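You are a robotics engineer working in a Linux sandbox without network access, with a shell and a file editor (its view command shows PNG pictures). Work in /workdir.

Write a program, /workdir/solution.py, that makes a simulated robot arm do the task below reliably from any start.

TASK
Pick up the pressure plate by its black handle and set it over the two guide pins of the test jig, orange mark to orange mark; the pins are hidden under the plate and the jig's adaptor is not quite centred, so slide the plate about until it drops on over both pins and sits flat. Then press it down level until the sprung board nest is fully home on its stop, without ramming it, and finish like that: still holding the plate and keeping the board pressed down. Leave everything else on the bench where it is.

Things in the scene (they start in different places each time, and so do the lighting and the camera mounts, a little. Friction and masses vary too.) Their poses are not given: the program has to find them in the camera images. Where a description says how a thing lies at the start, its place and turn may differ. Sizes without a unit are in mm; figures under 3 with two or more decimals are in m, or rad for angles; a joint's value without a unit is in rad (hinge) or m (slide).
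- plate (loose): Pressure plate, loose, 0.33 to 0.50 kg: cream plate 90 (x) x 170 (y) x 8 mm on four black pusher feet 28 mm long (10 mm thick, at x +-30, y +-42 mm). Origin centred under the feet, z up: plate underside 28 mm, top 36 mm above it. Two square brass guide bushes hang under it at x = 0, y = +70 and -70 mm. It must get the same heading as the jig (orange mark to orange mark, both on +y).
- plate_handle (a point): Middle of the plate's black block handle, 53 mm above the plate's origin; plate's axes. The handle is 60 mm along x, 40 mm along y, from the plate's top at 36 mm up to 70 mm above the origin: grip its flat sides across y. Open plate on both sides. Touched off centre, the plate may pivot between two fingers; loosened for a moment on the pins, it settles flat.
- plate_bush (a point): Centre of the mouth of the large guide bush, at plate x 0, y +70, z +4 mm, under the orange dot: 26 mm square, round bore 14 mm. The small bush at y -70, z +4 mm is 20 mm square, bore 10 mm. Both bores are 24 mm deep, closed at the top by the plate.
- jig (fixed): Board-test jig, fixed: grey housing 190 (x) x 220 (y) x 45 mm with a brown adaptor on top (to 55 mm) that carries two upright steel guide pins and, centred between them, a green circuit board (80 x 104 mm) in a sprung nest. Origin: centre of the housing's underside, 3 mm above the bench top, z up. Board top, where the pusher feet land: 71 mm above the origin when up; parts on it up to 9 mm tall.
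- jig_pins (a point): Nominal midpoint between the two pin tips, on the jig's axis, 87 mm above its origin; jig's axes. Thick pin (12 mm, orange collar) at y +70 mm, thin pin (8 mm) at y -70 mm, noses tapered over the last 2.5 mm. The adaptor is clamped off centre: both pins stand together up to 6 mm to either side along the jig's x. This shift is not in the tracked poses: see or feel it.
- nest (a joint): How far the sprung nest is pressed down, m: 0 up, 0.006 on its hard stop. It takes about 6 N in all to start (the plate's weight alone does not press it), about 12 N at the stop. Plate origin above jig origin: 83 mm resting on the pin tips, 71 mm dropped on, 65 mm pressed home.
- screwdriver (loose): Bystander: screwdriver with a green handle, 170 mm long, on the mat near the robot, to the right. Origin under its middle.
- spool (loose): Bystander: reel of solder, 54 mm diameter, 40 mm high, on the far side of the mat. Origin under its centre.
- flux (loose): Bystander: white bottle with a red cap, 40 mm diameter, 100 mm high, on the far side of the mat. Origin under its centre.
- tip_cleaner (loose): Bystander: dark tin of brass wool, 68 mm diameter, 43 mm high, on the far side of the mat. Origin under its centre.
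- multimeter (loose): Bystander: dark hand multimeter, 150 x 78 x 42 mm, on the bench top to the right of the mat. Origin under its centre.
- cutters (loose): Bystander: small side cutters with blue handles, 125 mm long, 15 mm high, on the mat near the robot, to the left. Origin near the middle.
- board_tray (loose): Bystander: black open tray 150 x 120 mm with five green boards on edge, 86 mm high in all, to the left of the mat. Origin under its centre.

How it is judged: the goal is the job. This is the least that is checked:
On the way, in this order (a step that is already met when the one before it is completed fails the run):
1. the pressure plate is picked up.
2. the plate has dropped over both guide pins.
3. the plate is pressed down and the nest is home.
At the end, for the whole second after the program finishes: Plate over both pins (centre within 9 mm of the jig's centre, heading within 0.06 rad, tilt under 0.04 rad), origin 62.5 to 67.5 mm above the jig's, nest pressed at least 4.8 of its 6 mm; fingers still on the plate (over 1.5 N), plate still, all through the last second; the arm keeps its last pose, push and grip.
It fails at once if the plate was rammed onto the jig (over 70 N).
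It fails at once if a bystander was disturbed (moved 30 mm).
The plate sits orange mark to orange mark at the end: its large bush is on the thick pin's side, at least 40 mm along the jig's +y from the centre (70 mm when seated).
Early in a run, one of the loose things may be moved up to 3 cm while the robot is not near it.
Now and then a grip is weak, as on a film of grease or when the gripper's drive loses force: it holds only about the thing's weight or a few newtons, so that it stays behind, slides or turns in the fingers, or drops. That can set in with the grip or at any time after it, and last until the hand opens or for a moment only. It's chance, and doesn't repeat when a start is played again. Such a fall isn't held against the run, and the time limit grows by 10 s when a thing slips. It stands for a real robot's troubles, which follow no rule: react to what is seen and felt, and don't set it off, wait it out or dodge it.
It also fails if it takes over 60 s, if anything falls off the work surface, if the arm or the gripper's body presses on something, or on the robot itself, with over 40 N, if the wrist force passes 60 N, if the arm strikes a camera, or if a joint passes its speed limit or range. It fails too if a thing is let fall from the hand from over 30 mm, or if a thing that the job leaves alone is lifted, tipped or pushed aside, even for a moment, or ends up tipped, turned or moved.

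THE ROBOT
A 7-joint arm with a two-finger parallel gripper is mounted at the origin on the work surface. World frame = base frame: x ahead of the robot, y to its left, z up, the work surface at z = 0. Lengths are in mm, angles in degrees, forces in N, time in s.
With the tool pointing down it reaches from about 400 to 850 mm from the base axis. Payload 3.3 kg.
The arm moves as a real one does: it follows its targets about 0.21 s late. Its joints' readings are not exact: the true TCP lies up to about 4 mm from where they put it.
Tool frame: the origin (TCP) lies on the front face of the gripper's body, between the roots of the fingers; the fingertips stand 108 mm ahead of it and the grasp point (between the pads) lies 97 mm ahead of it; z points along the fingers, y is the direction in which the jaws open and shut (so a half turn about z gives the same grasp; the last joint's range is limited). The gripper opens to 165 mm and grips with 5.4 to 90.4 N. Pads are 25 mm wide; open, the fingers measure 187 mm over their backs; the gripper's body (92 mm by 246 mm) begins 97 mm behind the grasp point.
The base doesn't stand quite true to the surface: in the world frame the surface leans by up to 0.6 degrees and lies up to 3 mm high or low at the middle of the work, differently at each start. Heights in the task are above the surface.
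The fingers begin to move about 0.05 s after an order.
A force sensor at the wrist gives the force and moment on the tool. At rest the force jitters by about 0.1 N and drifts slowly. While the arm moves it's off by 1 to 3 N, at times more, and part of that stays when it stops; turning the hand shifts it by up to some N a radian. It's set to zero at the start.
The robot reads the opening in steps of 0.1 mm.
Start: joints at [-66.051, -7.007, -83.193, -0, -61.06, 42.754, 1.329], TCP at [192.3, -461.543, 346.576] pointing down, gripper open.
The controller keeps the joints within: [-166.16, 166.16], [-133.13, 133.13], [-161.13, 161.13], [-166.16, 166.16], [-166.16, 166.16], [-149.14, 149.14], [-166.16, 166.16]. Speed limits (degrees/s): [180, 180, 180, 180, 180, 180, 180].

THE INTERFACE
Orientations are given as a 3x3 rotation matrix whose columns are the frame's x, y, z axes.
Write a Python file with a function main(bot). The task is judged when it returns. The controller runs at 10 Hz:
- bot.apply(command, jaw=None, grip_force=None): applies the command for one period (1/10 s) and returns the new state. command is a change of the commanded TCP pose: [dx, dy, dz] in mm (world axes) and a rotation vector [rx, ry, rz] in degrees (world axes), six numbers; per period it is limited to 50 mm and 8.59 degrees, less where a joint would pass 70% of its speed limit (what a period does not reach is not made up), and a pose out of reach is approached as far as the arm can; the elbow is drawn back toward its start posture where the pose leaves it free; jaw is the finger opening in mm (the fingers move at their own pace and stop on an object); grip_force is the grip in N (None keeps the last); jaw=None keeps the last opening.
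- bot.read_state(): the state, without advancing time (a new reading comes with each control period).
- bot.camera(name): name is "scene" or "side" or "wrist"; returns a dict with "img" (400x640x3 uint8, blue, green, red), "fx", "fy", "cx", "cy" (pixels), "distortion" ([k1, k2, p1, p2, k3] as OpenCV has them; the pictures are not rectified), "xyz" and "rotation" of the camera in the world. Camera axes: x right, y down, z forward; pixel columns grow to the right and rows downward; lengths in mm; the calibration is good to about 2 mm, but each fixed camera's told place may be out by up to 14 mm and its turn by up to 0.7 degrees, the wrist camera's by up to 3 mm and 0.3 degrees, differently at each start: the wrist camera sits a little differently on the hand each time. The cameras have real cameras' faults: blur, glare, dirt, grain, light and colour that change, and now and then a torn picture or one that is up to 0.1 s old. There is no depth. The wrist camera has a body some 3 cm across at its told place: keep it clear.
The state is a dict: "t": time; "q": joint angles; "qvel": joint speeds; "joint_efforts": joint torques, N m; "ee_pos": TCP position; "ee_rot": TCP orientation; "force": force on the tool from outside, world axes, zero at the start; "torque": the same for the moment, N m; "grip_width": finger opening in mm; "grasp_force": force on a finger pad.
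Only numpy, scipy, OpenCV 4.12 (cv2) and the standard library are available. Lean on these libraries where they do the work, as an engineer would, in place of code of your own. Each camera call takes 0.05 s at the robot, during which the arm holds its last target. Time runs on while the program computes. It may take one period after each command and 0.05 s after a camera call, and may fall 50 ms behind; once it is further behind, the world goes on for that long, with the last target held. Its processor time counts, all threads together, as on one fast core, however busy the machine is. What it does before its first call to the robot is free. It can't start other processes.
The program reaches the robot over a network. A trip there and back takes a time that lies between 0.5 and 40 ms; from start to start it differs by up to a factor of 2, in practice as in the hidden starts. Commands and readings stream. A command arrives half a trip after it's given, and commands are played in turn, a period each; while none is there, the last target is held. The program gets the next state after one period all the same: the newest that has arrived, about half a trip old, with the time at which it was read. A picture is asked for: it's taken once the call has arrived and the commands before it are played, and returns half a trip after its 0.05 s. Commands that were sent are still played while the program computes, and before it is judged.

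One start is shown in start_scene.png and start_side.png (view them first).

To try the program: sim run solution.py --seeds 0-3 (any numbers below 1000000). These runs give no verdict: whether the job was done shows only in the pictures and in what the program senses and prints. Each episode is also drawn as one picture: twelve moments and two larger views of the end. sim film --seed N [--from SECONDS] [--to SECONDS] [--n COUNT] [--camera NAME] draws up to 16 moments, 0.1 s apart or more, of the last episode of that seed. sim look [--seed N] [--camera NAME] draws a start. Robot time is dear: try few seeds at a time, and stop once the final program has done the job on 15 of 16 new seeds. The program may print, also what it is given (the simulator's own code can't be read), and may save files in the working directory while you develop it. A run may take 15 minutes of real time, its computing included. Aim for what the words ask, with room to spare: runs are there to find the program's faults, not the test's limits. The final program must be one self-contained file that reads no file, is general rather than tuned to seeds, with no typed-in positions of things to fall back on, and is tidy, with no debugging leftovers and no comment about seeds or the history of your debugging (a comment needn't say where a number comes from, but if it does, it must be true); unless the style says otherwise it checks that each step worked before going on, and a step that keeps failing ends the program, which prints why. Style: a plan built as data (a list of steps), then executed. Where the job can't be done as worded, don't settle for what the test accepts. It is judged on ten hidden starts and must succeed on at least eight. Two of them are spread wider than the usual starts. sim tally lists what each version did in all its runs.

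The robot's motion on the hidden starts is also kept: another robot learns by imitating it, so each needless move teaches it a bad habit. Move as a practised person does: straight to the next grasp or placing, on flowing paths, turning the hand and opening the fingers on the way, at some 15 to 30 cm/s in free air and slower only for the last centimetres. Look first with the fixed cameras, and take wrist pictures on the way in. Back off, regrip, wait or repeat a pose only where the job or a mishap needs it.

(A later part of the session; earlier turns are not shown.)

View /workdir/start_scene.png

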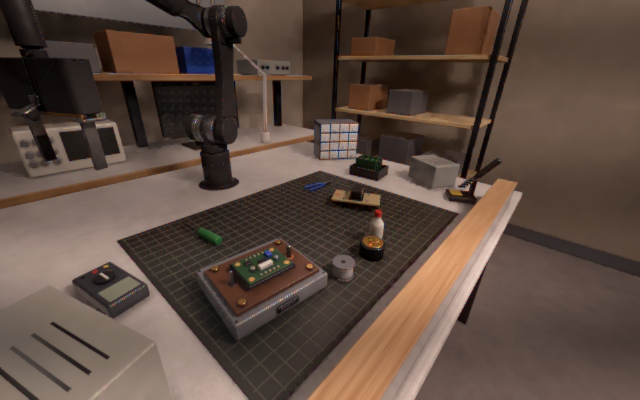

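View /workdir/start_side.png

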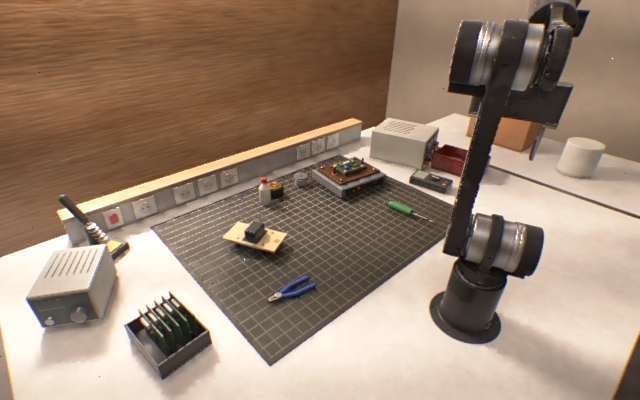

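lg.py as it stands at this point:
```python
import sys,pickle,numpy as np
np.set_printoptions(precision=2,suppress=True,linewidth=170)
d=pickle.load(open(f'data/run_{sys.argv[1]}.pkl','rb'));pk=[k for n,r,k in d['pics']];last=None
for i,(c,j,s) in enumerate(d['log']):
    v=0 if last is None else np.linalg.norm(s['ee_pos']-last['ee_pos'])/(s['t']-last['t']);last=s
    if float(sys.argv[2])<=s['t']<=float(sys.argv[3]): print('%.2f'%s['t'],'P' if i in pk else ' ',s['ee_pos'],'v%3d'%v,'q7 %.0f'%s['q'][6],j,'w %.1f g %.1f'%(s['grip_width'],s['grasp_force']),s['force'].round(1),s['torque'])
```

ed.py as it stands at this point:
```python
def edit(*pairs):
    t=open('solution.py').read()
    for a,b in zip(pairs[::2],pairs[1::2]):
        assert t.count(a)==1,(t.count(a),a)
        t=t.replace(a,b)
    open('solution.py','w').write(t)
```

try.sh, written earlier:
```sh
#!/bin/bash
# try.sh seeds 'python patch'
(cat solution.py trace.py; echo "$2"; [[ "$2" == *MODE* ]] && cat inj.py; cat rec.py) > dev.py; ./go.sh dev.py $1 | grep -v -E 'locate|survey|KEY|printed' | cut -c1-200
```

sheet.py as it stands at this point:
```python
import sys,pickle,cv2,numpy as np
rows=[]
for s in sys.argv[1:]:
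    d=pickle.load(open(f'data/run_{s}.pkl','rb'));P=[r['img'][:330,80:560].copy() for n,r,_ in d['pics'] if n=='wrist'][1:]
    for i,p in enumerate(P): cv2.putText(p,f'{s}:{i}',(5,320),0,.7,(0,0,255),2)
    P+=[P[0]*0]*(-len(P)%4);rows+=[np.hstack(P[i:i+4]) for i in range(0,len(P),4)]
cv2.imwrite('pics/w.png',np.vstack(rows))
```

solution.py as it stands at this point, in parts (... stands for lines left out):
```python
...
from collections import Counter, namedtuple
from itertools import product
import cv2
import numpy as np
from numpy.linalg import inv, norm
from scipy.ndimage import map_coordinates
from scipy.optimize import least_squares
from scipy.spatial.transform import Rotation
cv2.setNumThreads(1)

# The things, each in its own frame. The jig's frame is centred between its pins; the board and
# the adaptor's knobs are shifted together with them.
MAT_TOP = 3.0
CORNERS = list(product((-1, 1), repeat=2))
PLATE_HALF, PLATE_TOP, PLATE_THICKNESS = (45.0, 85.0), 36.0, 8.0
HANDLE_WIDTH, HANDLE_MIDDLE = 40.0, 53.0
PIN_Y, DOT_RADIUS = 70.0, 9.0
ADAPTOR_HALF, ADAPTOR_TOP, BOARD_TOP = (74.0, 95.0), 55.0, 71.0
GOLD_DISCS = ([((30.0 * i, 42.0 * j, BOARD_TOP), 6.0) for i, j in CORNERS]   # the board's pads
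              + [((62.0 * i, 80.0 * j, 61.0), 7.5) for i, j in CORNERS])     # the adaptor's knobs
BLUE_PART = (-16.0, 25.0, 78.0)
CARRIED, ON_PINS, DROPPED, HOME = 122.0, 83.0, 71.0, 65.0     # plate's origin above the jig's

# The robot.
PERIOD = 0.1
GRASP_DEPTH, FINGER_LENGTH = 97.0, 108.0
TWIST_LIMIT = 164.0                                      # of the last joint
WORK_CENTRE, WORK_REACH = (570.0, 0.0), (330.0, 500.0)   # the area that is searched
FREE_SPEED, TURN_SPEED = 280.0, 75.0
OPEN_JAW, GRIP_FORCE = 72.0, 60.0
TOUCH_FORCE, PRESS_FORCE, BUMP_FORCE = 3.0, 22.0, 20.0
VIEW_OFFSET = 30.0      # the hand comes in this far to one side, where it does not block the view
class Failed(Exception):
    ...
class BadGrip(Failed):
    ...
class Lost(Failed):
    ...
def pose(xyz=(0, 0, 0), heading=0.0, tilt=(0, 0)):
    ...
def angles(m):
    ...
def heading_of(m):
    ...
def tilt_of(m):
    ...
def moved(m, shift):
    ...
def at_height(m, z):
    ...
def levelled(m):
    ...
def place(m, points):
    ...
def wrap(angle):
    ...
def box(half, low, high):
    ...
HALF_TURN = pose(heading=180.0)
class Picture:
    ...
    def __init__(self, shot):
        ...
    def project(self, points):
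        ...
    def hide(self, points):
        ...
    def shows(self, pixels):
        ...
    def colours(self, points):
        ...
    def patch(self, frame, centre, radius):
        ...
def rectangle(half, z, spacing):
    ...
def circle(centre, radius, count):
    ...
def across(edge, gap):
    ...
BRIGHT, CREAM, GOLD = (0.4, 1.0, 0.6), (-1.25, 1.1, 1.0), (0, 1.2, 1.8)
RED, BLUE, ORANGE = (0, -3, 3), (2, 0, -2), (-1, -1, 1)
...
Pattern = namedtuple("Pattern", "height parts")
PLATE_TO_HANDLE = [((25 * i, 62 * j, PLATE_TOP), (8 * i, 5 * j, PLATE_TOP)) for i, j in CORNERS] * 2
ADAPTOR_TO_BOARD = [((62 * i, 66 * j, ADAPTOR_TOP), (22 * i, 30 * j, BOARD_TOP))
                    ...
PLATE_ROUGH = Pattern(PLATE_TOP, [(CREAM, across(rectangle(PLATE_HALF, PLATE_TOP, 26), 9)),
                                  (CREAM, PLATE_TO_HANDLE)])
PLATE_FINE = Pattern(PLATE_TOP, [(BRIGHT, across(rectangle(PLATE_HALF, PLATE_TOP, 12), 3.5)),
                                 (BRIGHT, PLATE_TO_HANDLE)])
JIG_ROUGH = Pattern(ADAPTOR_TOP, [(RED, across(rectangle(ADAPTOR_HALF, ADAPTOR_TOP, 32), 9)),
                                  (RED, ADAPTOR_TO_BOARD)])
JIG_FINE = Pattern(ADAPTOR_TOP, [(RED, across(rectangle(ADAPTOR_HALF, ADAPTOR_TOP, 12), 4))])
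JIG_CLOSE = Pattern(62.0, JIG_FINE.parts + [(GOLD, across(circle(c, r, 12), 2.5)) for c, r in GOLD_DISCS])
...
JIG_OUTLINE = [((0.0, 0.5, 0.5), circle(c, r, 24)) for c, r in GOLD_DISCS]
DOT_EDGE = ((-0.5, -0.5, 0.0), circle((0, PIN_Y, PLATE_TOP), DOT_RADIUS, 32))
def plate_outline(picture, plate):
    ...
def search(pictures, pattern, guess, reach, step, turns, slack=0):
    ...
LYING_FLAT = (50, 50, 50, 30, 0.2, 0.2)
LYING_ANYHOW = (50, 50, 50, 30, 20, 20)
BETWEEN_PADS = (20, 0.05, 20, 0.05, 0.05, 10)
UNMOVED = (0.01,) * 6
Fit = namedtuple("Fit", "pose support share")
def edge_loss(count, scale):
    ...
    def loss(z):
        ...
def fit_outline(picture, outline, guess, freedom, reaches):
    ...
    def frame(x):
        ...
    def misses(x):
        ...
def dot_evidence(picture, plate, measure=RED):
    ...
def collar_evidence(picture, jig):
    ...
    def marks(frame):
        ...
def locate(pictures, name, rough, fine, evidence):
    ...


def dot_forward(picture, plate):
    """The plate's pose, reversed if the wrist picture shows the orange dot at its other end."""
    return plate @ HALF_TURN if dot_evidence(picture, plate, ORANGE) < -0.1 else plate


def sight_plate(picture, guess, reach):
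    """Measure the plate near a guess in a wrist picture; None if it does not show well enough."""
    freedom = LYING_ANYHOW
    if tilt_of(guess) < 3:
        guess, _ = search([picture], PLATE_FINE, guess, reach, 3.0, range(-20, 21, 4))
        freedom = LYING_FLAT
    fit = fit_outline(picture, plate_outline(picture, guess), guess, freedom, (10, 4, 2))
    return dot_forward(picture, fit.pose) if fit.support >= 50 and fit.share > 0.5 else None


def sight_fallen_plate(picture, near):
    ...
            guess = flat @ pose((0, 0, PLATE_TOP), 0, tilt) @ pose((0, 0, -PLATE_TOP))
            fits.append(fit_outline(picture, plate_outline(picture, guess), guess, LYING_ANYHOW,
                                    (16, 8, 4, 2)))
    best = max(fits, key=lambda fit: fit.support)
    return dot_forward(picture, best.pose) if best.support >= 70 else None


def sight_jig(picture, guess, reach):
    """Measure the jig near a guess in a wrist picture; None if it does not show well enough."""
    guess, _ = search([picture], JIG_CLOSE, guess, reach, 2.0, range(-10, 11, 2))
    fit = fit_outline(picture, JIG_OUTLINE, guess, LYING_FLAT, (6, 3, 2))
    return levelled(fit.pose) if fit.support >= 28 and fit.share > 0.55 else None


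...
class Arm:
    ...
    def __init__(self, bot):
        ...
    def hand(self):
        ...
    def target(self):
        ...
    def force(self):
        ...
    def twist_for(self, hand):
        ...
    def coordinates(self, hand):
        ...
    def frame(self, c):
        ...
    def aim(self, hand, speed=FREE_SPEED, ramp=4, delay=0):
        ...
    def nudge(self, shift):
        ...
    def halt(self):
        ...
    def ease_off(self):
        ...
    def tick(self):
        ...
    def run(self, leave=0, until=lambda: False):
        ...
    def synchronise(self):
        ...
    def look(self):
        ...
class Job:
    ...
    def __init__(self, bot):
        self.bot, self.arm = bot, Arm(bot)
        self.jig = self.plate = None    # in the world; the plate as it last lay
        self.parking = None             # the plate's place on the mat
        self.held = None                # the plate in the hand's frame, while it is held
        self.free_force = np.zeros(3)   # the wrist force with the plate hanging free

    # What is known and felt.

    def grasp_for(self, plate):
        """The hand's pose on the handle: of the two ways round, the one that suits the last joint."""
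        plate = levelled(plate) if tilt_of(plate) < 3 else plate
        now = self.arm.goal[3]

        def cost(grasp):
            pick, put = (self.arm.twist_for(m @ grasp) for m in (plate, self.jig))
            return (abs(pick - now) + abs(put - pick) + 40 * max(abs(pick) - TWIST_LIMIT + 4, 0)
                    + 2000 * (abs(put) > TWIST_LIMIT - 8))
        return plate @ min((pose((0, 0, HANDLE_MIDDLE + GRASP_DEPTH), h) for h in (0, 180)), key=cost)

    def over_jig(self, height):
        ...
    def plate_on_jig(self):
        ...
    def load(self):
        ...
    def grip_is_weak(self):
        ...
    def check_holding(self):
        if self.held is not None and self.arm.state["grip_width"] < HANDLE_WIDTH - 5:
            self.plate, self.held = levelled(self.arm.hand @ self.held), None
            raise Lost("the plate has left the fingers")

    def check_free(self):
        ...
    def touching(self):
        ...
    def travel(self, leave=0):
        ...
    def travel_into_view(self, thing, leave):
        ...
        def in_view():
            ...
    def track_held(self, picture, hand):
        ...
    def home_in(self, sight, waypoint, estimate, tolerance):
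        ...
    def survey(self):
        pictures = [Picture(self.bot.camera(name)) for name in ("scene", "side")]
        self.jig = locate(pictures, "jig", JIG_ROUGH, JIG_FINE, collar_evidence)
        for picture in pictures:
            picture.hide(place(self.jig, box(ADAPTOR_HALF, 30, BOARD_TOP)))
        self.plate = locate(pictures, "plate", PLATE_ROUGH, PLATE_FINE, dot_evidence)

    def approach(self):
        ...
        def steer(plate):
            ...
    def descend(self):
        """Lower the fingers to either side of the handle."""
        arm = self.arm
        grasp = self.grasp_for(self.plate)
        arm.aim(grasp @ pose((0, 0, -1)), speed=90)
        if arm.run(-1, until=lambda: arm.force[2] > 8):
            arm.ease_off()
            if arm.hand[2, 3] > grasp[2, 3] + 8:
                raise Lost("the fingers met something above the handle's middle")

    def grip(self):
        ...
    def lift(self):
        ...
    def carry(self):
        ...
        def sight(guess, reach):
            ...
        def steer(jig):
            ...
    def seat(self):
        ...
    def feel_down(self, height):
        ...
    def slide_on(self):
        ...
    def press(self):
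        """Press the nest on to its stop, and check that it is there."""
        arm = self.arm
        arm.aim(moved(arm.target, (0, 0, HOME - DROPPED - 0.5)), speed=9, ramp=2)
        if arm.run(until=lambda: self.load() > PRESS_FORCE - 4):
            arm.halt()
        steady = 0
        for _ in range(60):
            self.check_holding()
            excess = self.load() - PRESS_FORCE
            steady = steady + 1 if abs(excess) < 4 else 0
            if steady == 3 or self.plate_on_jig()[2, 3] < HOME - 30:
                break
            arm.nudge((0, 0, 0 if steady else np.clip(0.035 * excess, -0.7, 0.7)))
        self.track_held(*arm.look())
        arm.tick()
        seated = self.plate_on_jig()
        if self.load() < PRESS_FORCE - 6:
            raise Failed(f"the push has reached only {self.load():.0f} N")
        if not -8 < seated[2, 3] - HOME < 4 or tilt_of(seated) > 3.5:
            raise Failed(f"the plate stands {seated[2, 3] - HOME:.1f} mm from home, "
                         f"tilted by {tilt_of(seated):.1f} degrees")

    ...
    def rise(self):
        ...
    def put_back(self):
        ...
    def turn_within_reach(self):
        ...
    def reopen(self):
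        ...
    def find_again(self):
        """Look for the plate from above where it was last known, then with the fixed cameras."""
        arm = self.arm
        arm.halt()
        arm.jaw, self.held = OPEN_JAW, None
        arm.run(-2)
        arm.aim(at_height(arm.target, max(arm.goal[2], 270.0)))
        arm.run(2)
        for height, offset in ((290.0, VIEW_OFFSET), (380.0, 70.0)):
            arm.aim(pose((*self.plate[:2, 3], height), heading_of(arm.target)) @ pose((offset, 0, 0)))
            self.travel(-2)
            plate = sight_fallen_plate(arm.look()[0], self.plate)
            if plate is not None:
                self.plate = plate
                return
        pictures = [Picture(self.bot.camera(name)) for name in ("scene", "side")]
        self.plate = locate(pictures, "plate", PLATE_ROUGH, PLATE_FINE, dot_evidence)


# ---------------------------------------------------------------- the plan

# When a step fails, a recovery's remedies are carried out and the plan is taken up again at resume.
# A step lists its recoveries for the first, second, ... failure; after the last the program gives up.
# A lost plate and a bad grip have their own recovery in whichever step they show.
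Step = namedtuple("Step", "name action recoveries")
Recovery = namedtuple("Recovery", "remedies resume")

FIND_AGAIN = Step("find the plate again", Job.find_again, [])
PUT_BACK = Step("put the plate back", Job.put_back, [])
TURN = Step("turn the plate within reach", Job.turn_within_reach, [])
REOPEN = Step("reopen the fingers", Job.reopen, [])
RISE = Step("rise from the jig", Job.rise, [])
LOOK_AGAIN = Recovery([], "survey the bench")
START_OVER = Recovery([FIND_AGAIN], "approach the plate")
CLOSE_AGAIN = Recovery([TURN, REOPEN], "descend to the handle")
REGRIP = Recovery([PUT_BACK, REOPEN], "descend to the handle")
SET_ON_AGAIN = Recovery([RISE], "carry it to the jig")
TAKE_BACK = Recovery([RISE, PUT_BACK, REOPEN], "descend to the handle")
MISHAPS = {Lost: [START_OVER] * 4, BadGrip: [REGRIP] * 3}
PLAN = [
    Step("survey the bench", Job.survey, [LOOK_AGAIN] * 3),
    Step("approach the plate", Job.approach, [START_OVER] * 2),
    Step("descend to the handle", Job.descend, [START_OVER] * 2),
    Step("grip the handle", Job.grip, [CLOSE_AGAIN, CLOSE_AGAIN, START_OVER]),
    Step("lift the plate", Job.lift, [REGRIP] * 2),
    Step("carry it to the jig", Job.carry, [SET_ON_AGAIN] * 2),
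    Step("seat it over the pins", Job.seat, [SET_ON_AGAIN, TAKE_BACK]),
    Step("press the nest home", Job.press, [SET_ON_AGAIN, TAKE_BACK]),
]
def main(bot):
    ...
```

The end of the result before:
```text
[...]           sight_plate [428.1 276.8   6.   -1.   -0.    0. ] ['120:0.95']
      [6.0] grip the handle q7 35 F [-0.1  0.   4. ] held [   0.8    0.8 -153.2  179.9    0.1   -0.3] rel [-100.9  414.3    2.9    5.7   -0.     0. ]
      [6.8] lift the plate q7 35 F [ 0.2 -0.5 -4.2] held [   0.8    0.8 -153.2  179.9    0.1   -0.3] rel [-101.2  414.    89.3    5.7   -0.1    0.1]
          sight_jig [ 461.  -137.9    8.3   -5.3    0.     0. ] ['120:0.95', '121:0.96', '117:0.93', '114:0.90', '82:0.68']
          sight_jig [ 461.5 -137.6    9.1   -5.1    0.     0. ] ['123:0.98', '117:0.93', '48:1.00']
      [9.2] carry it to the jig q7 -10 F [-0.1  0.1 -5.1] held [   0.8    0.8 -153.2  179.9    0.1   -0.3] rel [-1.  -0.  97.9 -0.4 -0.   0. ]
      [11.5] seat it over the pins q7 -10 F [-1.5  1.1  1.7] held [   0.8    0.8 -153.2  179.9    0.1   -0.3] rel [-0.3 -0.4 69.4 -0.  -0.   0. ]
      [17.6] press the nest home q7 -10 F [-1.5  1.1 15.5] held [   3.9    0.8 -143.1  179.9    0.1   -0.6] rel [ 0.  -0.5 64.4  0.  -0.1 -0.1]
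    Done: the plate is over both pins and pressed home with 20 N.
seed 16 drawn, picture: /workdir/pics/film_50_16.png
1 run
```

```bash
cd /workdir; cat > sheet2.py <<'E'
import sys,pickle,cv2,numpy as np
d=pickle.load(open(f'data/run_{sys.argv[1]}.pkl','rb'));W=[r['img'] for n,r,_ in d['pics'] if n=='wrist']
P=[W[int(i)].copy() for i in sys.argv[2:]];P+=[P[0]*0]*(-len(P)%3)
cv2.imwrite('pics/w.png',np.vstack([np.hstack(P[i:i+3]) for i in range(0,len(P),3)]))
E
python3 sheet2.py 14 5 6 7 12 13 14; python3 lg.py 14 6.5 8.5; python3 lg.py 16 11.4 17.7 | awk 'NR%3==0'; python3 lg.py 13 15.8 18.1 | awk 'NR%2'
```

View /workdir/pics/w.png

View /workdir/pics/film_49_14.png

```text
6.55   [643.05 103.14 277.52] v150 q7 -52 0.0 w 39.8 g 60.0 [ 0.5  2.3 -3.6] [0.14 0.05 0.01]
6.65   [642.57  81.99 280.1 ] v213 q7 -50 0.0 w 39.8 g 60.0 [ 2.3  1.4 -3.8] [ 0.04 -0.03  0.01]
6.75   [640.21  57.6  280.63] v245 q7 -48 0.0 w 39.8 g 60.0 [ 0.6  2.2 -4.9] [-0.01 -0.01  0.01]
6.85   [636.98  32.27 281.09] v255 q7 -46 46 w 42.3 g 0.0 [-0.5  1.1 -3. ] [-0.01  0.04  0.01]
6.95   [633.23   6.46 282.5 ] v261 q7 -43 46 w 45.5 g 0.0 [ 0.2  0.6 -1.5] [-0.02 -0.02  0.01]
7.05   [627.71 -19.71 282.79] v267 q7 -41 46 w 46.0 g 0.0 [-0.3 -0.1 -0.4] [-0.01  0.01  0.01]
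7.15   [621.07 -45.53 282.83] v266 q7 -39 0.0 w 43.0 g 0.0 [ 2.1 -0.2 -0.3] [-0.02  0.    0.02]
7.25   [613.52 -69.71 282.85] v253 q7 -36 0.0 w 21.5 g 0.0 [ 1.2 -0.5 -0.8] [-0.02  0.01  0.01]
7.35   [605.11 -93.02 282.9 ] v247 q7 -34 72.0 w 9.4 g 0.0 [-0.5 -0.6  1.6] [-0.18  0.04 -0.02]
7.45   [ 597.87 -108.1   282.66] v167 q7 -33 72.0 w 30.9 g 0.0 [-1.8 -1.4  0.6] [-0.14  0.13  0.  ]
7.55   [ 595.31 -114.38  281.49] v 68 q7 -32 72.0 w 56.8 g 0.0 [-0.6 -0.8  0.1] [-0.07  0.03 -0.  ]
7.65   [ 594.14 -116.31  280.37] v 25 q7 -32 72.0 w 70.2 g 0.0 [-0.4  0.2 -0.3] [-0.04  0.03 -0.01]
7.75   [ 593.71 -116.54  279.65] v  8 q7 -31 72.0 w 71.8 g 0.0 [ 0.1  0.1 -0.4] [-0.04  0.02  0.01]
7.85   [ 593.32 -116.14  279.5 ] v  5 q7 -31 72.0 w 72.0 g 0.0 [-0.1 -0.8 -0.2] [-0.1   0.03  0.  ]
7.95   [ 593.33 -112.44  280.45] v 38 q7 -31 72.0 w 72.0 g 0.0 [ 0.2 -0.6 -0.9] [-0.1   0.02  0.  ]
8.05   [ 592.39 -104.31  282.84] v 85 q7 -30 72.0 w 72.0 g 0.0 [ 0.7  0.3 -0.5] [-0.03  0.01  0.01]
8.15   [590.35 -94.57 285.7 ] v103 q7 -29 72.0 w 72.0 g 0.0 [1.5 1.2 0.2] [-0.01  0.01 -0.  ]
8.25   [588.34 -85.42 287.84] v 96 q7 -29 72.0 w 72.0 g 0.0 [ 1.   3.5 -0.4] [ 0.27 -0.02  0.  ]
8.35   [587.47 -82.41 288.84] v 32 q7 -28 72.0 w 72.0 g 0.0 [-0.1  0.7  0.4] [ 0.02  0.01 -0.02]
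11.60   [ 461.43 -137.21  231.67] v  0 q7 -10 0.0 w 40.0 g 5.4 [-1.5  1.1  1.8] [-0.01  0.42 -0.04]
11.90   [ 461.44 -137.22  230.4 ] v  6 q7 -10 0.0 w 40.0 g 5.4 [-1.5  1.2  3.4] [-0.01  0.48 -0.03]
12.20   [ 461.45 -137.23  228.16] v  7 q7 -10 0.0 w 40.0 g 5.4 [-2.6  1.3  5.4] [ 0.06  0.58 -0.03]
12.50   [ 461.46 -137.22  226.19] v  5 q7 -10 0.0 w 40.0 g 5.4 [-2.9  1.3  9. ] [ 0.22  0.67 -0.01]
12.80   [ 461.66 -137.23  225.73] v  2 q7 -10 0.0 w 40.0 g 5.4 [-2.9  1.4 10.4] [ 0.27  0.76 -0.05]
13.10   [ 461.89 -137.24  225.17] v  1 q7 -10 0.0 w 40.0 g 5.4 [-2.8  1.4 10.4] [ 0.28  0.7  -0.03]
13.40   [ 462.14 -137.25  224.55] v  2 q7 -10 0.0 w 40.0 g 5.4 [-2.4  1.4 10.7] [ 0.27  0.62 -0.06]
13.70   [ 462.37 -137.26  223.91] v  2 q7 -10 0.0 w 40.0 g 5.4 [-2.   1.2 10.8] [ 0.24  0.56 -0.07]
14.00   [ 462.58 -137.27  223.28] v  2 q7 -10 0.0 w 40.0 g 5.4 [-2.   1.1 10.5] [ 0.23  0.51 -0.05]
14.30   [ 462.77 -137.27  222.64] v  2 q7 -10 0.0 w 40.0 g 5.4 [-1.7  1.2 10.4] [ 0.22  0.45 -0.07]
14.60   [ 462.94 -137.29  221.99] v  2 q7 -10 0.0 w 40.0 g 5.4 [-1.7  1.1 10.3] [ 0.21  0.41 -0.06]
14.90   [ 463.1  -137.3   221.31] v  2 q7 -10 0.0 w 40.0 g 5.4 [-1.5  1.2 10.6] [ 0.22  0.36 -0.07]
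15.20   [ 463.23 -137.3   220.63] v  2 q7 -10 0.0 w 40.0 g 5.4 [-1.4  1.2 10.7] [ 0.19  0.34 -0.07]
15.50   [ 463.36 -137.3   219.97] v  2 q7 -10 0.0 w 40.0 g 5.4 [-1.2  0.8 10.5] [ 0.18  0.3  -0.07]
15.80   [ 463.47 -137.32  219.3 ] v  2 q7 -10 0.0 w 40.0 g 5.4 [-1.   1.2 10.5] [ 0.18  0.27 -0.07]
16.10   [ 463.57 -137.32  218.61] v  2 q7 -10 0.0 w 40.0 g 5.4 [-0.8  0.8 10.6] [ 0.16  0.24 -0.08]
16.40   [ 463.66 -137.33  217.94] v  2 q7 -10 0.0 w 40.0 g 5.4 [-0.7  1.1 10.6] [ 0.17  0.21 -0.08]
16.70   [ 463.74 -137.33  217.26] v  2 q7 -10 0.0 w 40.0 g 5.4 [-0.6  0.9 10.5] [ 0.16  0.2  -0.08]
17.00   [ 463.8  -137.34  216.71] v  0 q7 -10 0.0 w 40.0 g 5.9 [-0.8  0.8 12. ] [ 0.17  0.25 -0.09]
17.30   [ 463.8  -137.34  216.65] v  0 q7 -10 0.0 w 40.0 g 7.0 [-1.5  1.  15. ] [ 0.21  0.43 -0.1 ]
15.85   [534.93 259.57 226.31] v  1 q7 -152 0.0 w 39.8 g 60.0 [ 0.2 -0.4  2.1] [ 0.08  0.12 -0.01]
16.05   [534.93 259.55 225.8 ] v  3 q7 -152 0.0 w 39.8 g 60.0 [ 0.5 -0.2  2.8] [0.14 0.03 0.  ]
16.25   [534.92 259.55 224.51] v  6 q7 -152 0.0 w 39.8 g 60.0 [ 0.3 -0.4  3.7] [0.13 0.01 0.  ]
16.45   [534.91 259.55 223.03] v  7 q7 -152 0.0 w 39.8 g 60.0 [0.7 0.1 5.3] [ 0.1   0.02 -0.  ]
16.65   [534.92 259.56 221.6 ] v  6 q7 -152 0.0 w 39.8 g 60.0 [ 0.9 -0.2  6.2] [ 0.03 -0.01 -0.  ]
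16.85   [534.95 259.57 220.39] v  5 q7 -152 0.0 w 39.8 g 60.0 [ 0.9 -0.3  6. ] [-0.01 -0.04 -0.  ]
17.05   [534.95 259.57 219.59] v  3 q7 -152 0.0 w 39.8 g 60.0 [ 1.  -0.5  6.4] [-0.02  0.   -0.01]
17.25   [534.95 259.56 218.95] v  3 q7 -152 0.0 w 39.8 g 60.0 [ 0.5 -0.3  7.2] [-0.03  0.05 -0.01]
17.45   [534.95 259.56 218.85] v  0 q7 -152 0.0 w 39.8 g 60.0 [-0.3 -0.7 11. ] [-0.13  0.27 -0.01]
17.65   [534.95 259.56 218.82] v  0 q7 -152 0.0 w 39.8 g 60.0 [-0.9 -0.9 13.9] [-0.21  0.4  -0.01]
17.85   [534.95 259.56 218.81] v  0 q7 -152 0.0 w 39.8 g 60.0 [-1.3 -1.2 15.3] [-0.25  0.51 -0.  ]
```

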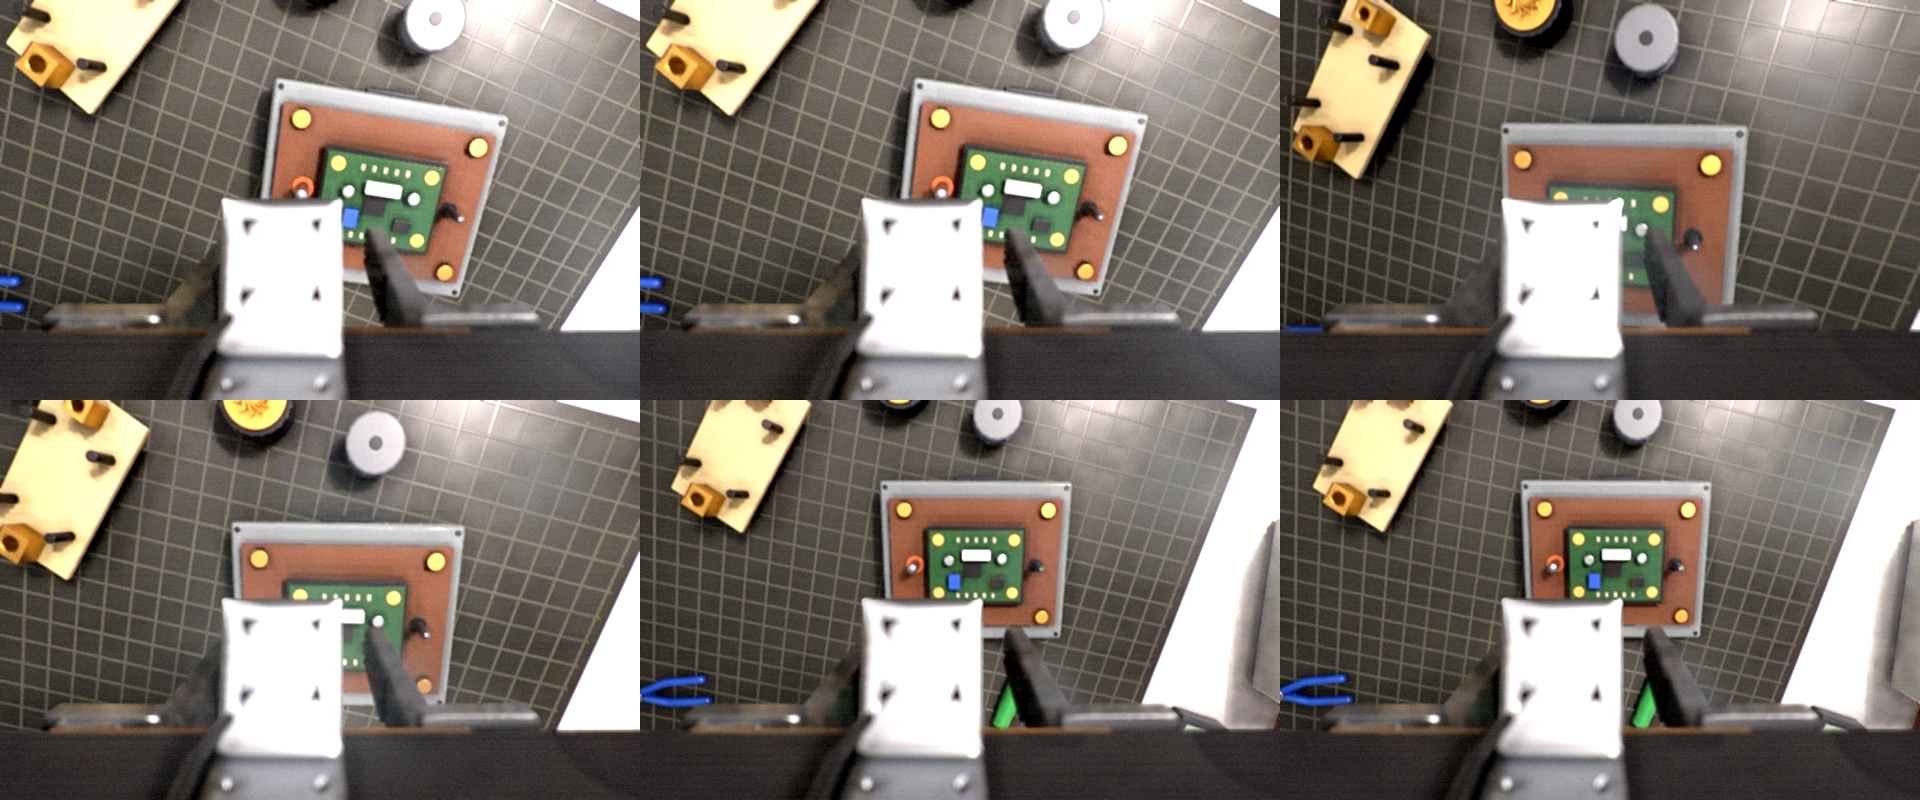

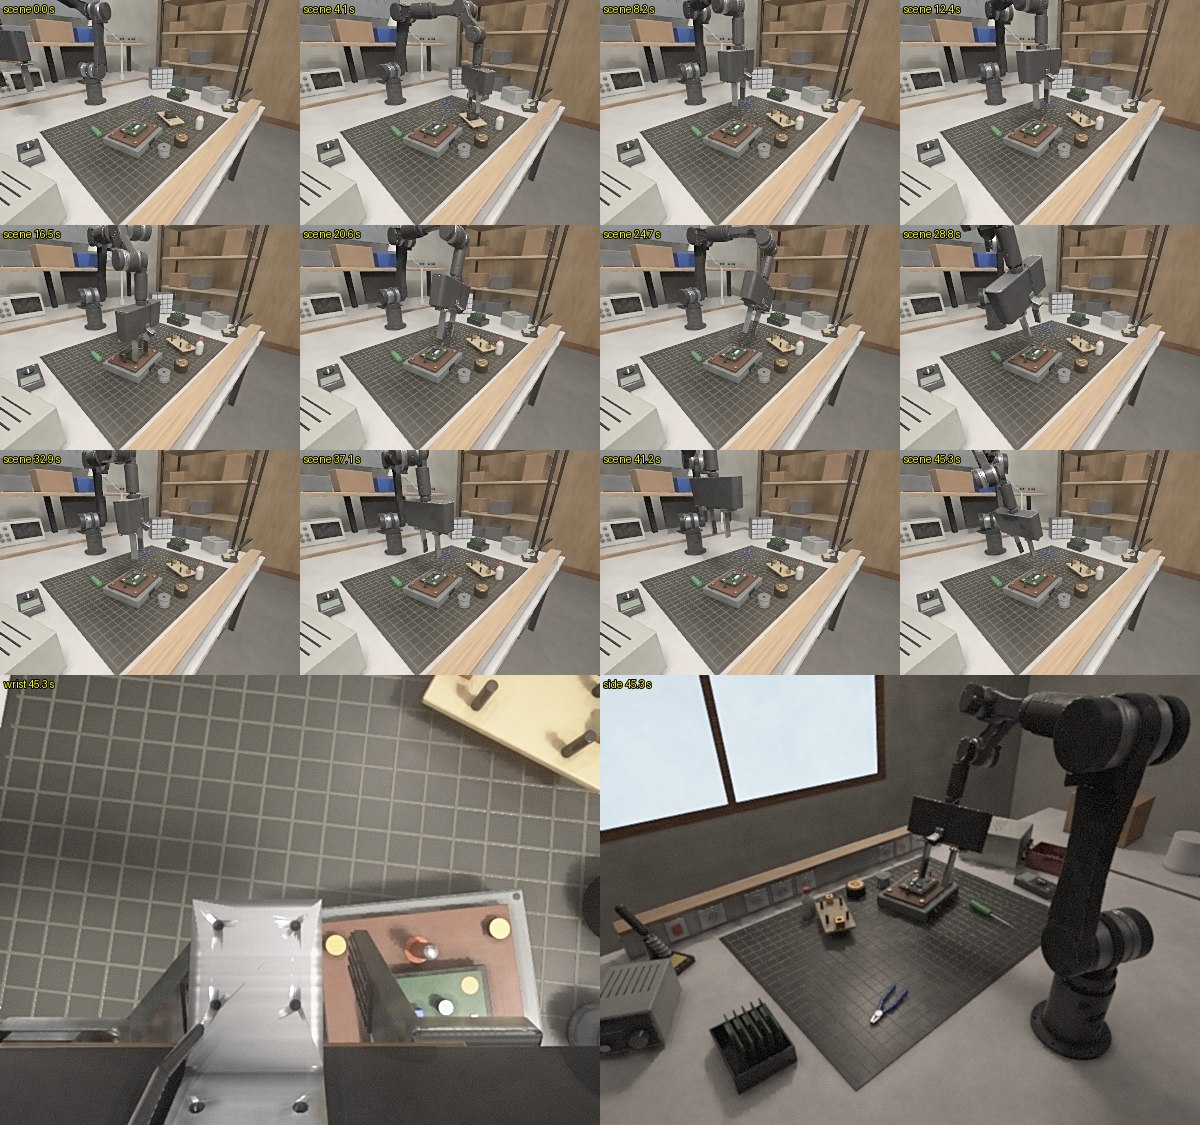

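```bash
cd /workdir; python3 - <<'E'
from ed import edit
t=open('solution.py').read()
edit(t[t.index("def sight_plate("):t.index("def sight_jig(")],
'''def shows_handle(picture, plate):
    """Whether the handle's place is in view and is darker than the plate's ends."""
    def shade(points):
        seen = picture.colours(place(plate, [points]))[0] @ CREAM
        return np.nanmedian(seen) if np.isfinite(seen).sum() >= 4 else np.nan
    ends = [(x, y, PLATE_TOP) for x in (-35, -20, 20, 35) for y in (-75, -60, 60, 75)]
    handle = [(x, y, HANDLE_TOP) for x in range(-24, 25, 8) for y in (-10, 0, 10)]
    return shade(ends) - shade(handle) > 0.15


def sight_plate(picture, guess, reach):
    """Measure the plate near a guess in a wrist picture; None if it does not show well enough."""
    freedom, share = LYING_ANYHOW, 0.65
    if tilt_of(guess) < LEANING:
        guess, _ = search([picture], PLATE_FINE, guess, reach, 3.0, range(-20, 21, 4))
        freedom, share = LYING_FLAT, 0.5
    fit = fit_outline(picture, plate_outline(picture, guess), guess, freedom, (10, 4, 2))
    return dot_forward(picture, fit.pose) if fit.support >= 50 and fit.share > share else None


def sight_fallen_plate(picture, near):
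    """Look in a wrist picture for the plate, handle up: flat or leaning, on or off the jig."""
    fits = []
    for height in (0.0, DROPPED / 2, DROPPED):
        flat, _ = search([picture], PLATE_ROUGH, at_height(near, MAT_TOP + height), 150, 4.0,
                         range(-90, 90, 6))
        for tilt in [(0, 0), (22, 0), (-22, 0), (0, 25), (0, -25)] if height else [(0, 0)]:
            guess = flat @ pose((0, 0, PLATE_TOP), 0, tilt) @ pose((0, 0, -PLATE_TOP))
            fits.append(fit_outline(picture, plate_outline(picture, guess), guess, LYING_ANYHOW,
                                    (16, 8, 4, 2)))
    for plate, support, share in sorted(fits, key=lambda fit: -fit.support):
        if (support >= 70 and share > 0.72 and tilt_of(plate) < 45 and shows_handle(picture, plate)
                and abs(dot_evidence(picture, plate, ORANGE)) > 0.1):
            return dot_forward(picture, plate)
    return None


''',
"HANDLE_WIDTH, HANDLE_MIDDLE = 40.0, 53.0","HANDLE_WIDTH, HANDLE_MIDDLE, HANDLE_TOP = 40.0, 53.0, 70.0",
"\n# The robot.\n","LEANING = 4.0     # a plate that seems tilted by less than this lies flat\n\n# The robot.\n",
"if tilt_of(plate) < 3 else","if tilt_of(plate) < LEANING else",
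'''        if self.held is not None and self.arm.state["grip_width"] < HANDLE_WIDTH - 5:
            self.plate, self.held = levelled(self.arm.hand @ self.held), None
            raise Lost("the plate has left the fingers")
''','''        if self.held is None:
            return
        if self.arm.state["grip_width"] < HANDLE_WIDTH - 5:
            self.held = None
            raise Lost("the plate has left the fingers")
        if self.arm.state["grasp_force"] > 0.5:
            self.plate = self.arm.hand @ self.held
''',
"# in the world; the plate as it last lay","# in the world, as last known",
t[t.index('        """Look for the plate from above where'):t.index("\n\n# ---------------------------------------------------------------- the plan")],
'''        """Look for the plate from above: where it was last known, then where the fixed cameras see it."""
        arm = self.arm

        def seen_from(height, offset):
            arm.aim(pose((*self.plate[:2, 3], height), heading_of(arm.target)) @ pose((offset, 0, 0)))
            self.travel(-2)
            return sight_fallen_plate(arm.look()[0], levelled(self.plate))

        arm.halt()
        arm.jaw, self.held = OPEN_JAW, None
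        arm.run(-2)
        arm.aim(at_height(arm.target, max(arm.goal[2], 290.0)))
        arm.run(2)
        plate = seen_from(300.0, 50.0)
        if plate is None:
            plate = seen_from(380.0, 100.0)
        if plate is None:
            self.plate = locate(self.overview(), "plate", PLATE_ROUGH, PLATE_FINE, dot_evidence)
            plate = seen_from(320.0, 70.0)
        if plate is None:
            raise Failed("the plate is nowhere to be seen with its handle up")
        self.plate = plate
''',
'''        pictures = [Picture(self.bot.camera(name)) for name in ("scene", "side")]
        self.jig =''','''        pictures = self.overview()
        self.jig =''',
'''    def grasp_for(self''','''    def overview(self):
        return [Picture(self.bot.camera(name)) for name in ("scene", "side")]

    def grasp_for(self''',
"grasp @ pose((0, 0, -1)), speed=90","grasp @ pose((0, 0, -2)), speed=90",
'''        steady = 0
        for _ in range(60):
            self.check_holding()
            excess = self.load() - PRESS_FORCE
''','''        steady, height = 0, arm.hand[2, 3]
        for _ in range(60):
            self.check_holding()
            excess = self.load() - PRESS_FORCE
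            sinking, height = arm.hand[2, 3] < height - 0.15, arm.hand[2, 3]
''',
"            arm.nudge((0, 0, 0 if steady else np.clip(0.035 * excess, -0.7, 0.7)))",
"            gain = 0.06 if sinking else 0.035\n            arm.nudge((0, 0, 0 if steady else np.clip(gain * excess, -0.7, 0.7)))",
"steady + 1 if abs(excess) < 4 else 0","steady + 1 if abs(excess) < 4 and not sinking else 0")
E
cat > t6.py <<'E'
from solution import *
import pickle
d=pickle.load(open('data/run_14.pkl','rb'));W=[r for n,r,k in d['pics'] if n=='wrist']
for k in (5,12,13,14,18,21,28):
    p=Picture(W[k]);p.clear[180:,200:354]=0;p.clear[296:]=0
    print(k,[sight_fallen_plate(p,pose((*c,3))) is not None for c in((620,-60),(690,120))])
for s in (0,1,2,3,4,8):
    d=pickle.load(open(f'data/run_{s}.pkl','rb'));W=[r for n,r,k in d['pics'] if n=='wrist']
    p=Picture(W[2]);p.clear[180:,200:354]=0;p.clear[296:]=0
    r=sight_fallen_plate(p,pose((*p.eye[:2],3)));print('upright',s,None if r is None else (r[:3,3].round(),angles(r).round()))
E
python3 t6.py
./try.sh 15 "MODE='drop';WHEN=lambda st,k:k>=20"
./try.sh 17 "MODE='drop';WHEN=lambda st,k:k>=25 and st['s']['ee_pos'][2]<268"
./try.sh 18 "MODE='weak';WHEN=lambda st,k:k>=6"
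```

```text
5 [False, False]
12 [False, False]
13 [False, False]
14 [False, False]
18 [False, False]
21 [False, False]
28 [False, False]
upright 0 None
upright 1 (array([653., 251.,   1.]), array([-5., -1.,  2.]))
upright 2 (array([ 537., -149.,    1.]), array([-133.,   -1.,   -1.]))
upright 3 (array([ 615., -235.,    4.]), array([-16.,   2.,   0.]))
upright 4 (array([ 530., -287.,    4.]), array([-130.,   -1.,   -1.]))
upright 8 (array([ 573., -204.,    4.]), array([79., -1., -1.]))
seed 15: ran (23.07 s, 0.38 s of it while the program computed)
  peaks (forces smoothed over 0.04 s; joint_speed as a share of its limit): {'wrist_N': 17.62, 'joint_speed': 0.36}
          sight_plate [ 521.  -349.4   -1.    77.5    0.     0. ] ['155:1.00']
          sight_plate [ 520.3 -351.1    0.2   77.    -0.     0. ] ['116:1.00']
      [3.0] approach the plate q7 -110 F [ 0.1  0.1 -0.7] held None rel None
      [4.0] descend to the handle q7 -110 F [-0.6 -0.8  0.3] held None rel None
          sight_plate [ 518.6 -351.8   -1.1   76.6    0.     0. ] ['113:0.87']
      [4.6] grip the handle q7 -110 F [0.3 0.6 2.3] held [   0.    -2.5 -151.1  179.9   -0.3   -0.2] rel [  54.7 -625.7   -4.1   92.7    0.     0. ]
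      [5.5] lift the plate q7 -110 F [-1.2 -0.5 -1.4] held [   0.4   -2.5 -155.6  179.9   -0.3   -0.1] rel [  54.1 -626.4   83.1   92.8    0.2    0.1]
    5.5 s, lift the plate: the plate slips in the fingers
    INJECT at [ 519.3  -351.77  194.31]
          sight_plate None ['47:0.36', '101:0.79', '34:0.34']
    7.3 s, reopen the fingers: the wrist camera does not show the plate under the hand
          sight_fallen_plate [ 514.2 -361.5    0.6   77.    -0.4    2.1] ['146:0.99', '146:0.99', '146:0.99', '108:0.72', '146:0.99', '146:0.99', '77:0.55', '146:0.99', '76:0.55', '80:0.52', '67:0.44'
          sight_plate [ 514.9 -361.2   -0.2   77.     0.     0. ] ['146:0.99']
          sight_plate [ 515.1 -361.    -0.3   76.9   -0.     0. ] ['109:0.99']
      [10.2] approach the plate q7 -112 F [ 0.2  0.4 -0.4] held None rel None
      [11.2] descend to the handle q7 -111 F [-0.4  0.3  0.6] held None rel None
          sight_plate [ 513.  -360.9   -1.5   77.     0.     0. ] ['107:0.84']
      [11.8] grip the handle q7 -111 F [ 0.7 -1.   1.6] held [   0.1   -2.4 -149.2  180.    -0.1    0. ] rel [  51.7 -635.9   -4.5   93.1    0.     0. ]
      [12.7] lift the plate q7 -111 F [-0.1  0.1 -2.2] held [   0.1   -2.4 -149.2  180.    -0.1    0. ] rel [  51.5 -635.9   86.5   93.1    0.     0.1]
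          sight_jig [662.  255.5   7.3 -15.3   0.    0. ] ['94:0.73', '91:0.71', '91:0.71', '111:0.87', '136:0.99']
          sight_jig [662.5 255.4   5.6 -15.4   0.    0. ] ['106:0.83', '117:0.91', '52:1.00']
      [16.1] carry it to the jig q7 37 F [-0.8 -0.4 -2.9] held [   0.1   -2.4 -149.2  180.    -0.1    0. ] rel [ -1.3  -0.  100.4  -0.    0.2  -0.1]
      [19.1] seat it over the pins q7 37 F [-0.5 -0.5  3. ] held [   0.1   -2.4 -149.2  180.    -0.1    0. ] rel [ 1.4 -0.  68.2 -0.   0.3 -0.2]
      [21.7] press the nest home q7 37 F [-3.  -1.8 17.7] held [   1.    -2.4 -143.8 -180.    -0.1   -0.6] rel [ 0.9 -0.  62.4 -0.   0.3  0.4]
    Done: the plate is over both pins and pressed home with 21 N.
seed 15 drawn, picture: /workdir/pics/film_51_15.png
1 run
seed 17: ran (20.97 s, 0.39 s of it while the program computed)
  peaks (forces smoothed over 0.04 s; joint_speed as a share of its limit): {'wrist_N': 17.77, 'joint_speed': 0.3}
          sight_plate [ 446.4 -243.8    1.2   43.2   -0.    -0.1] ['184:0.99']
          sight_plate [ 446.1 -243.7    3.9   42.9   -0.     0. ] ['112:0.96']
      [2.5] approach the plate q7 -71 F [-0.2  0.8 -0.1] held None rel None
      [3.4] descend to the handle q7 -71 F [-0.4 -0.5 -0.3] held None rel None
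          sight_plate [ 445.5 -244.7    3.    42.9    0.     0. ] ['125:0.99']
      [3.9] grip the handle q7 -71 F [-1.   0.2  6.1] held [   0.8   -0.1 -150.7 -179.9   -0.    -0.3] rel [-113.8 -455.4    0.    46.9    0.     0. ]
      [4.8] lift the plate q7 -70 F [-0.2 -0.8 -3.1] held [   0.8   -0.1 -150.7 -179.9   -0.    -0.3] rel [-112.7 -455.8   87.5   46.9    0.    -0.1]
          sight_jig [592.6 206.4  10.2  -4.5   0.    0. ] ['122:0.97', '122:0.97', '104:0.83', '104:0.83', '129:0.90']
    INJECT at [586.43 201.5  267.59]
          sight_jig [591.5 205.4   9.3  -4.4   0.    0. ] ['16:0.13', '89:0.72', '48:1.00']
      [7.3] carry it to the jig q7 25 F [-0.2  1.  -1.5] held [  -0.5   -0.1 -159.8 -179.9   -0.     1.1] rel [-0.5 -0.9 93.2  0.2  0.1 -1.5]
      [7.8] seat it over the pins q7 25 F [0.7 0.3 0.5] held None rel None
    7.8 s, seat it over the pins: the plate has left the fingers
          sight_fallen_plate [591.5 206.6  78.3  -4.3   0.8   0.1] ['92:0.47', '89:0.58', '84:0.55', '90:0.58', '89:0.58', '90:0.48', '136:0.92', '124:0.84', '89:0.58', '134:0.91', '137:0.93']
          sight_plate [591.4 206.4  77.9  -4.3   0.   -0. ] ['143:0.95']
          sight_plate [591.8 207.6  83.6  -4.1   0.   -0. ] ['96:0.92']
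      [10.5] approach the plate q7 25 F [-0.1 -0.4 -0.3] held None rel None
      [11.4] descend to the handle q7 25 F [-0.  -0.8 -0.5] held None rel None
      [11.9] grip the handle q7 25 F [-0.1 -1.5  1.1] held None rel None
    11.9 s, grip the handle: the grip is weak or askew
          sight_plate [592.3 205.7  79.4  -4.5  -0.    0. ] ['75:0.68']
      [12.8] descend to the handle q7 25 F [0.4 0.1 0.1] held None rel None
          sight_plate [592.  205.7  78.   -4.3   0.    0. ] ['82:0.65']
      [13.4] grip the handle q7 25 F [-0.5  0.   0.5] held [   0.1   -0.  -148.9 -179.8   -0.    -0. ] rel [ 0.5  0.4 68.3  0.2  0.   0. ]
      [14.0] lift the plate q7 25 F [-0.1  0.4 -4.9] held [   0.1   -0.  -148.9 -179.8   -0.    -0. ] rel [ 0.1  0.2 88.3  0.1 -0.1  0.2]
          sight_jig [591.3 205.3   9.5  -4.4   0.    0. ] ['88:0.70', '88:0.70', '90:0.71', '91:0.72', '51:1.00']
          sight_jig [591.4 205.3   9.3  -4.4   0.    0. ] ['90:0.71', '89:0.71', '48:1.00']
      [15.3] carry it to the jig q7 25 F [-0.2  0.2 -3.8] held [   0.1   -0.  -148.9 -179.8   -0.    -0. ] rel [  0.5  -1.3 104.1  -0.2   0.   -0.1]
      [17.9] seat it over the pins q7 25 F [-0.6 -0.4  1.9] held [   0.1   -0.  -148.9 -179.8   -0.    -0. ] rel [ 0.3 -0.1 68.5 -0.  -0.  -0. ]
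      [19.6] press the nest home q7 25 F [-3.4 -1.3 17.7] held [   0.1   -0.  -148.9 -179.8   -0.    -0. ] rel [ 0.4 -0.1 62.4 -0.   0.  -0.1]
    Done: the plate is over both pins and pressed home with 22 N.
seed 17 drawn, picture: /workdir/pics/film_52_17.png
1 run
seed 18: ran (19.52 s, 0.37 s of it while the program computed)
  peaks (forces smoothed over 0.04 s; joint_speed as a share of its limit): {'wrist_N': 18.65, 'joint_speed': 0.46}
          sight_plate [ 589.1  189.2    7.2 -101.6   -0.    -0. ] ['83:1.00']
          sight_plate [ 589.1  189.     7.2 -101.6    0.     0. ] ['88:1.00']
      [4.4] approach the plate q7 120 F [-0.6 -0.3 -1.1] held None rel None
      [5.4] descend to the handle q7 121 F [-0.3 -0.1 -0.6] held None rel None
          sight_plate [ 588.7  190.4    6.9 -101.6    0.    -0. ] ['116:0.94']
      [6.0] grip the handle q7 121 F [ 0.2 -1.4  2.3] held [   3.     0.9 -151.5 -179.8    0.    -0.2] rel [-174.4  382.4    3.9  -87.3    0.    -0. ]
      [6.7] lift the plate q7 121 F [1.1 0.4 1.1] held None rel None
    6.7 s, lift the plate: the plate has left the fingers
          sight_fallen_plate [ 580.2  191.9   11.2 -101.4   -0.5   -0.9] ['153:1.00', '153:1.00', '153:1.00', '154:1.00', '153:1.00', '153:1.00', '92:0.58', '153:1.00', '93:0.58', '95:0.60', '88:0.56'
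          sight_plate [ 580.5  192.     8.2 -101.3   -0.    -0. ] ['154:1.00']
          sight_plate [ 580.4  191.2    9.  -101.3    0.    -0. ] ['112:1.00']
      [9.3] approach the plate q7 122 F [ 0.1  0.2 -1.1] held None rel None
      [10.3] descend to the handle q7 121 F [-0.2 -0.4 -0.6] held None rel None
          sight_plate [ 579.6  192.3    6.9 -101.4    0.    -0. ] ['113:0.91']
      [10.9] grip the handle q7 121 F [0.  0.4 2.5] held [   0.6    0.9 -150.1  179.9   -0.    -0. ] rel [-183.6  381.7    3.9  -87.1    0.    -0. ]
      [11.8] lift the plate q7 121 F [ 0.7  1.1 -2.2] held [   0.6    0.9 -150.1  179.9   -0.    -0. ] rel [-182.8  382.5   88.8  -87.1    0.1   -0.1]
          sight_jig [ 651.9 -221.6    8.1  -14.1    0.     0. ] ['112:0.90', '112:0.90', '84:0.68', '66:0.53', '113:0.94']
          sight_jig [ 651.5 -221.2    9.4  -14.3    0.     0. ] ['75:0.60', '93:0.74', '48:1.00']
      [14.0] carry it to the jig q7 -3 F [ 0.1 -0.7 -3.7] held [   0.6    0.9 -150.1  179.9   -0.    -0. ] rel [-0.8 -0.1 99.6 -0.1 -0.1 -0.1]
      [16.4] seat it over the pins q7 -4 F [-1.1  0.1  3.1] held [   0.6    0.9 -150.1  179.9   -0.    -0. ] rel [-0.4 -0.4 68.5  0.  -0.1 -0. ]
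      [18.2] press the nest home q7 -4 F [-4.7  1.9 18.1] held [   0.6    0.9 -150.1  179.9   -0.    -0. ] rel [-0.4 -0.5 62.4  0.  -0.1 -0.1]
    Done: the plate is over both pins and pressed home with 21 N.
seed 18 drawn, picture: /workdir/pics/film_53_18.png
1 run
```

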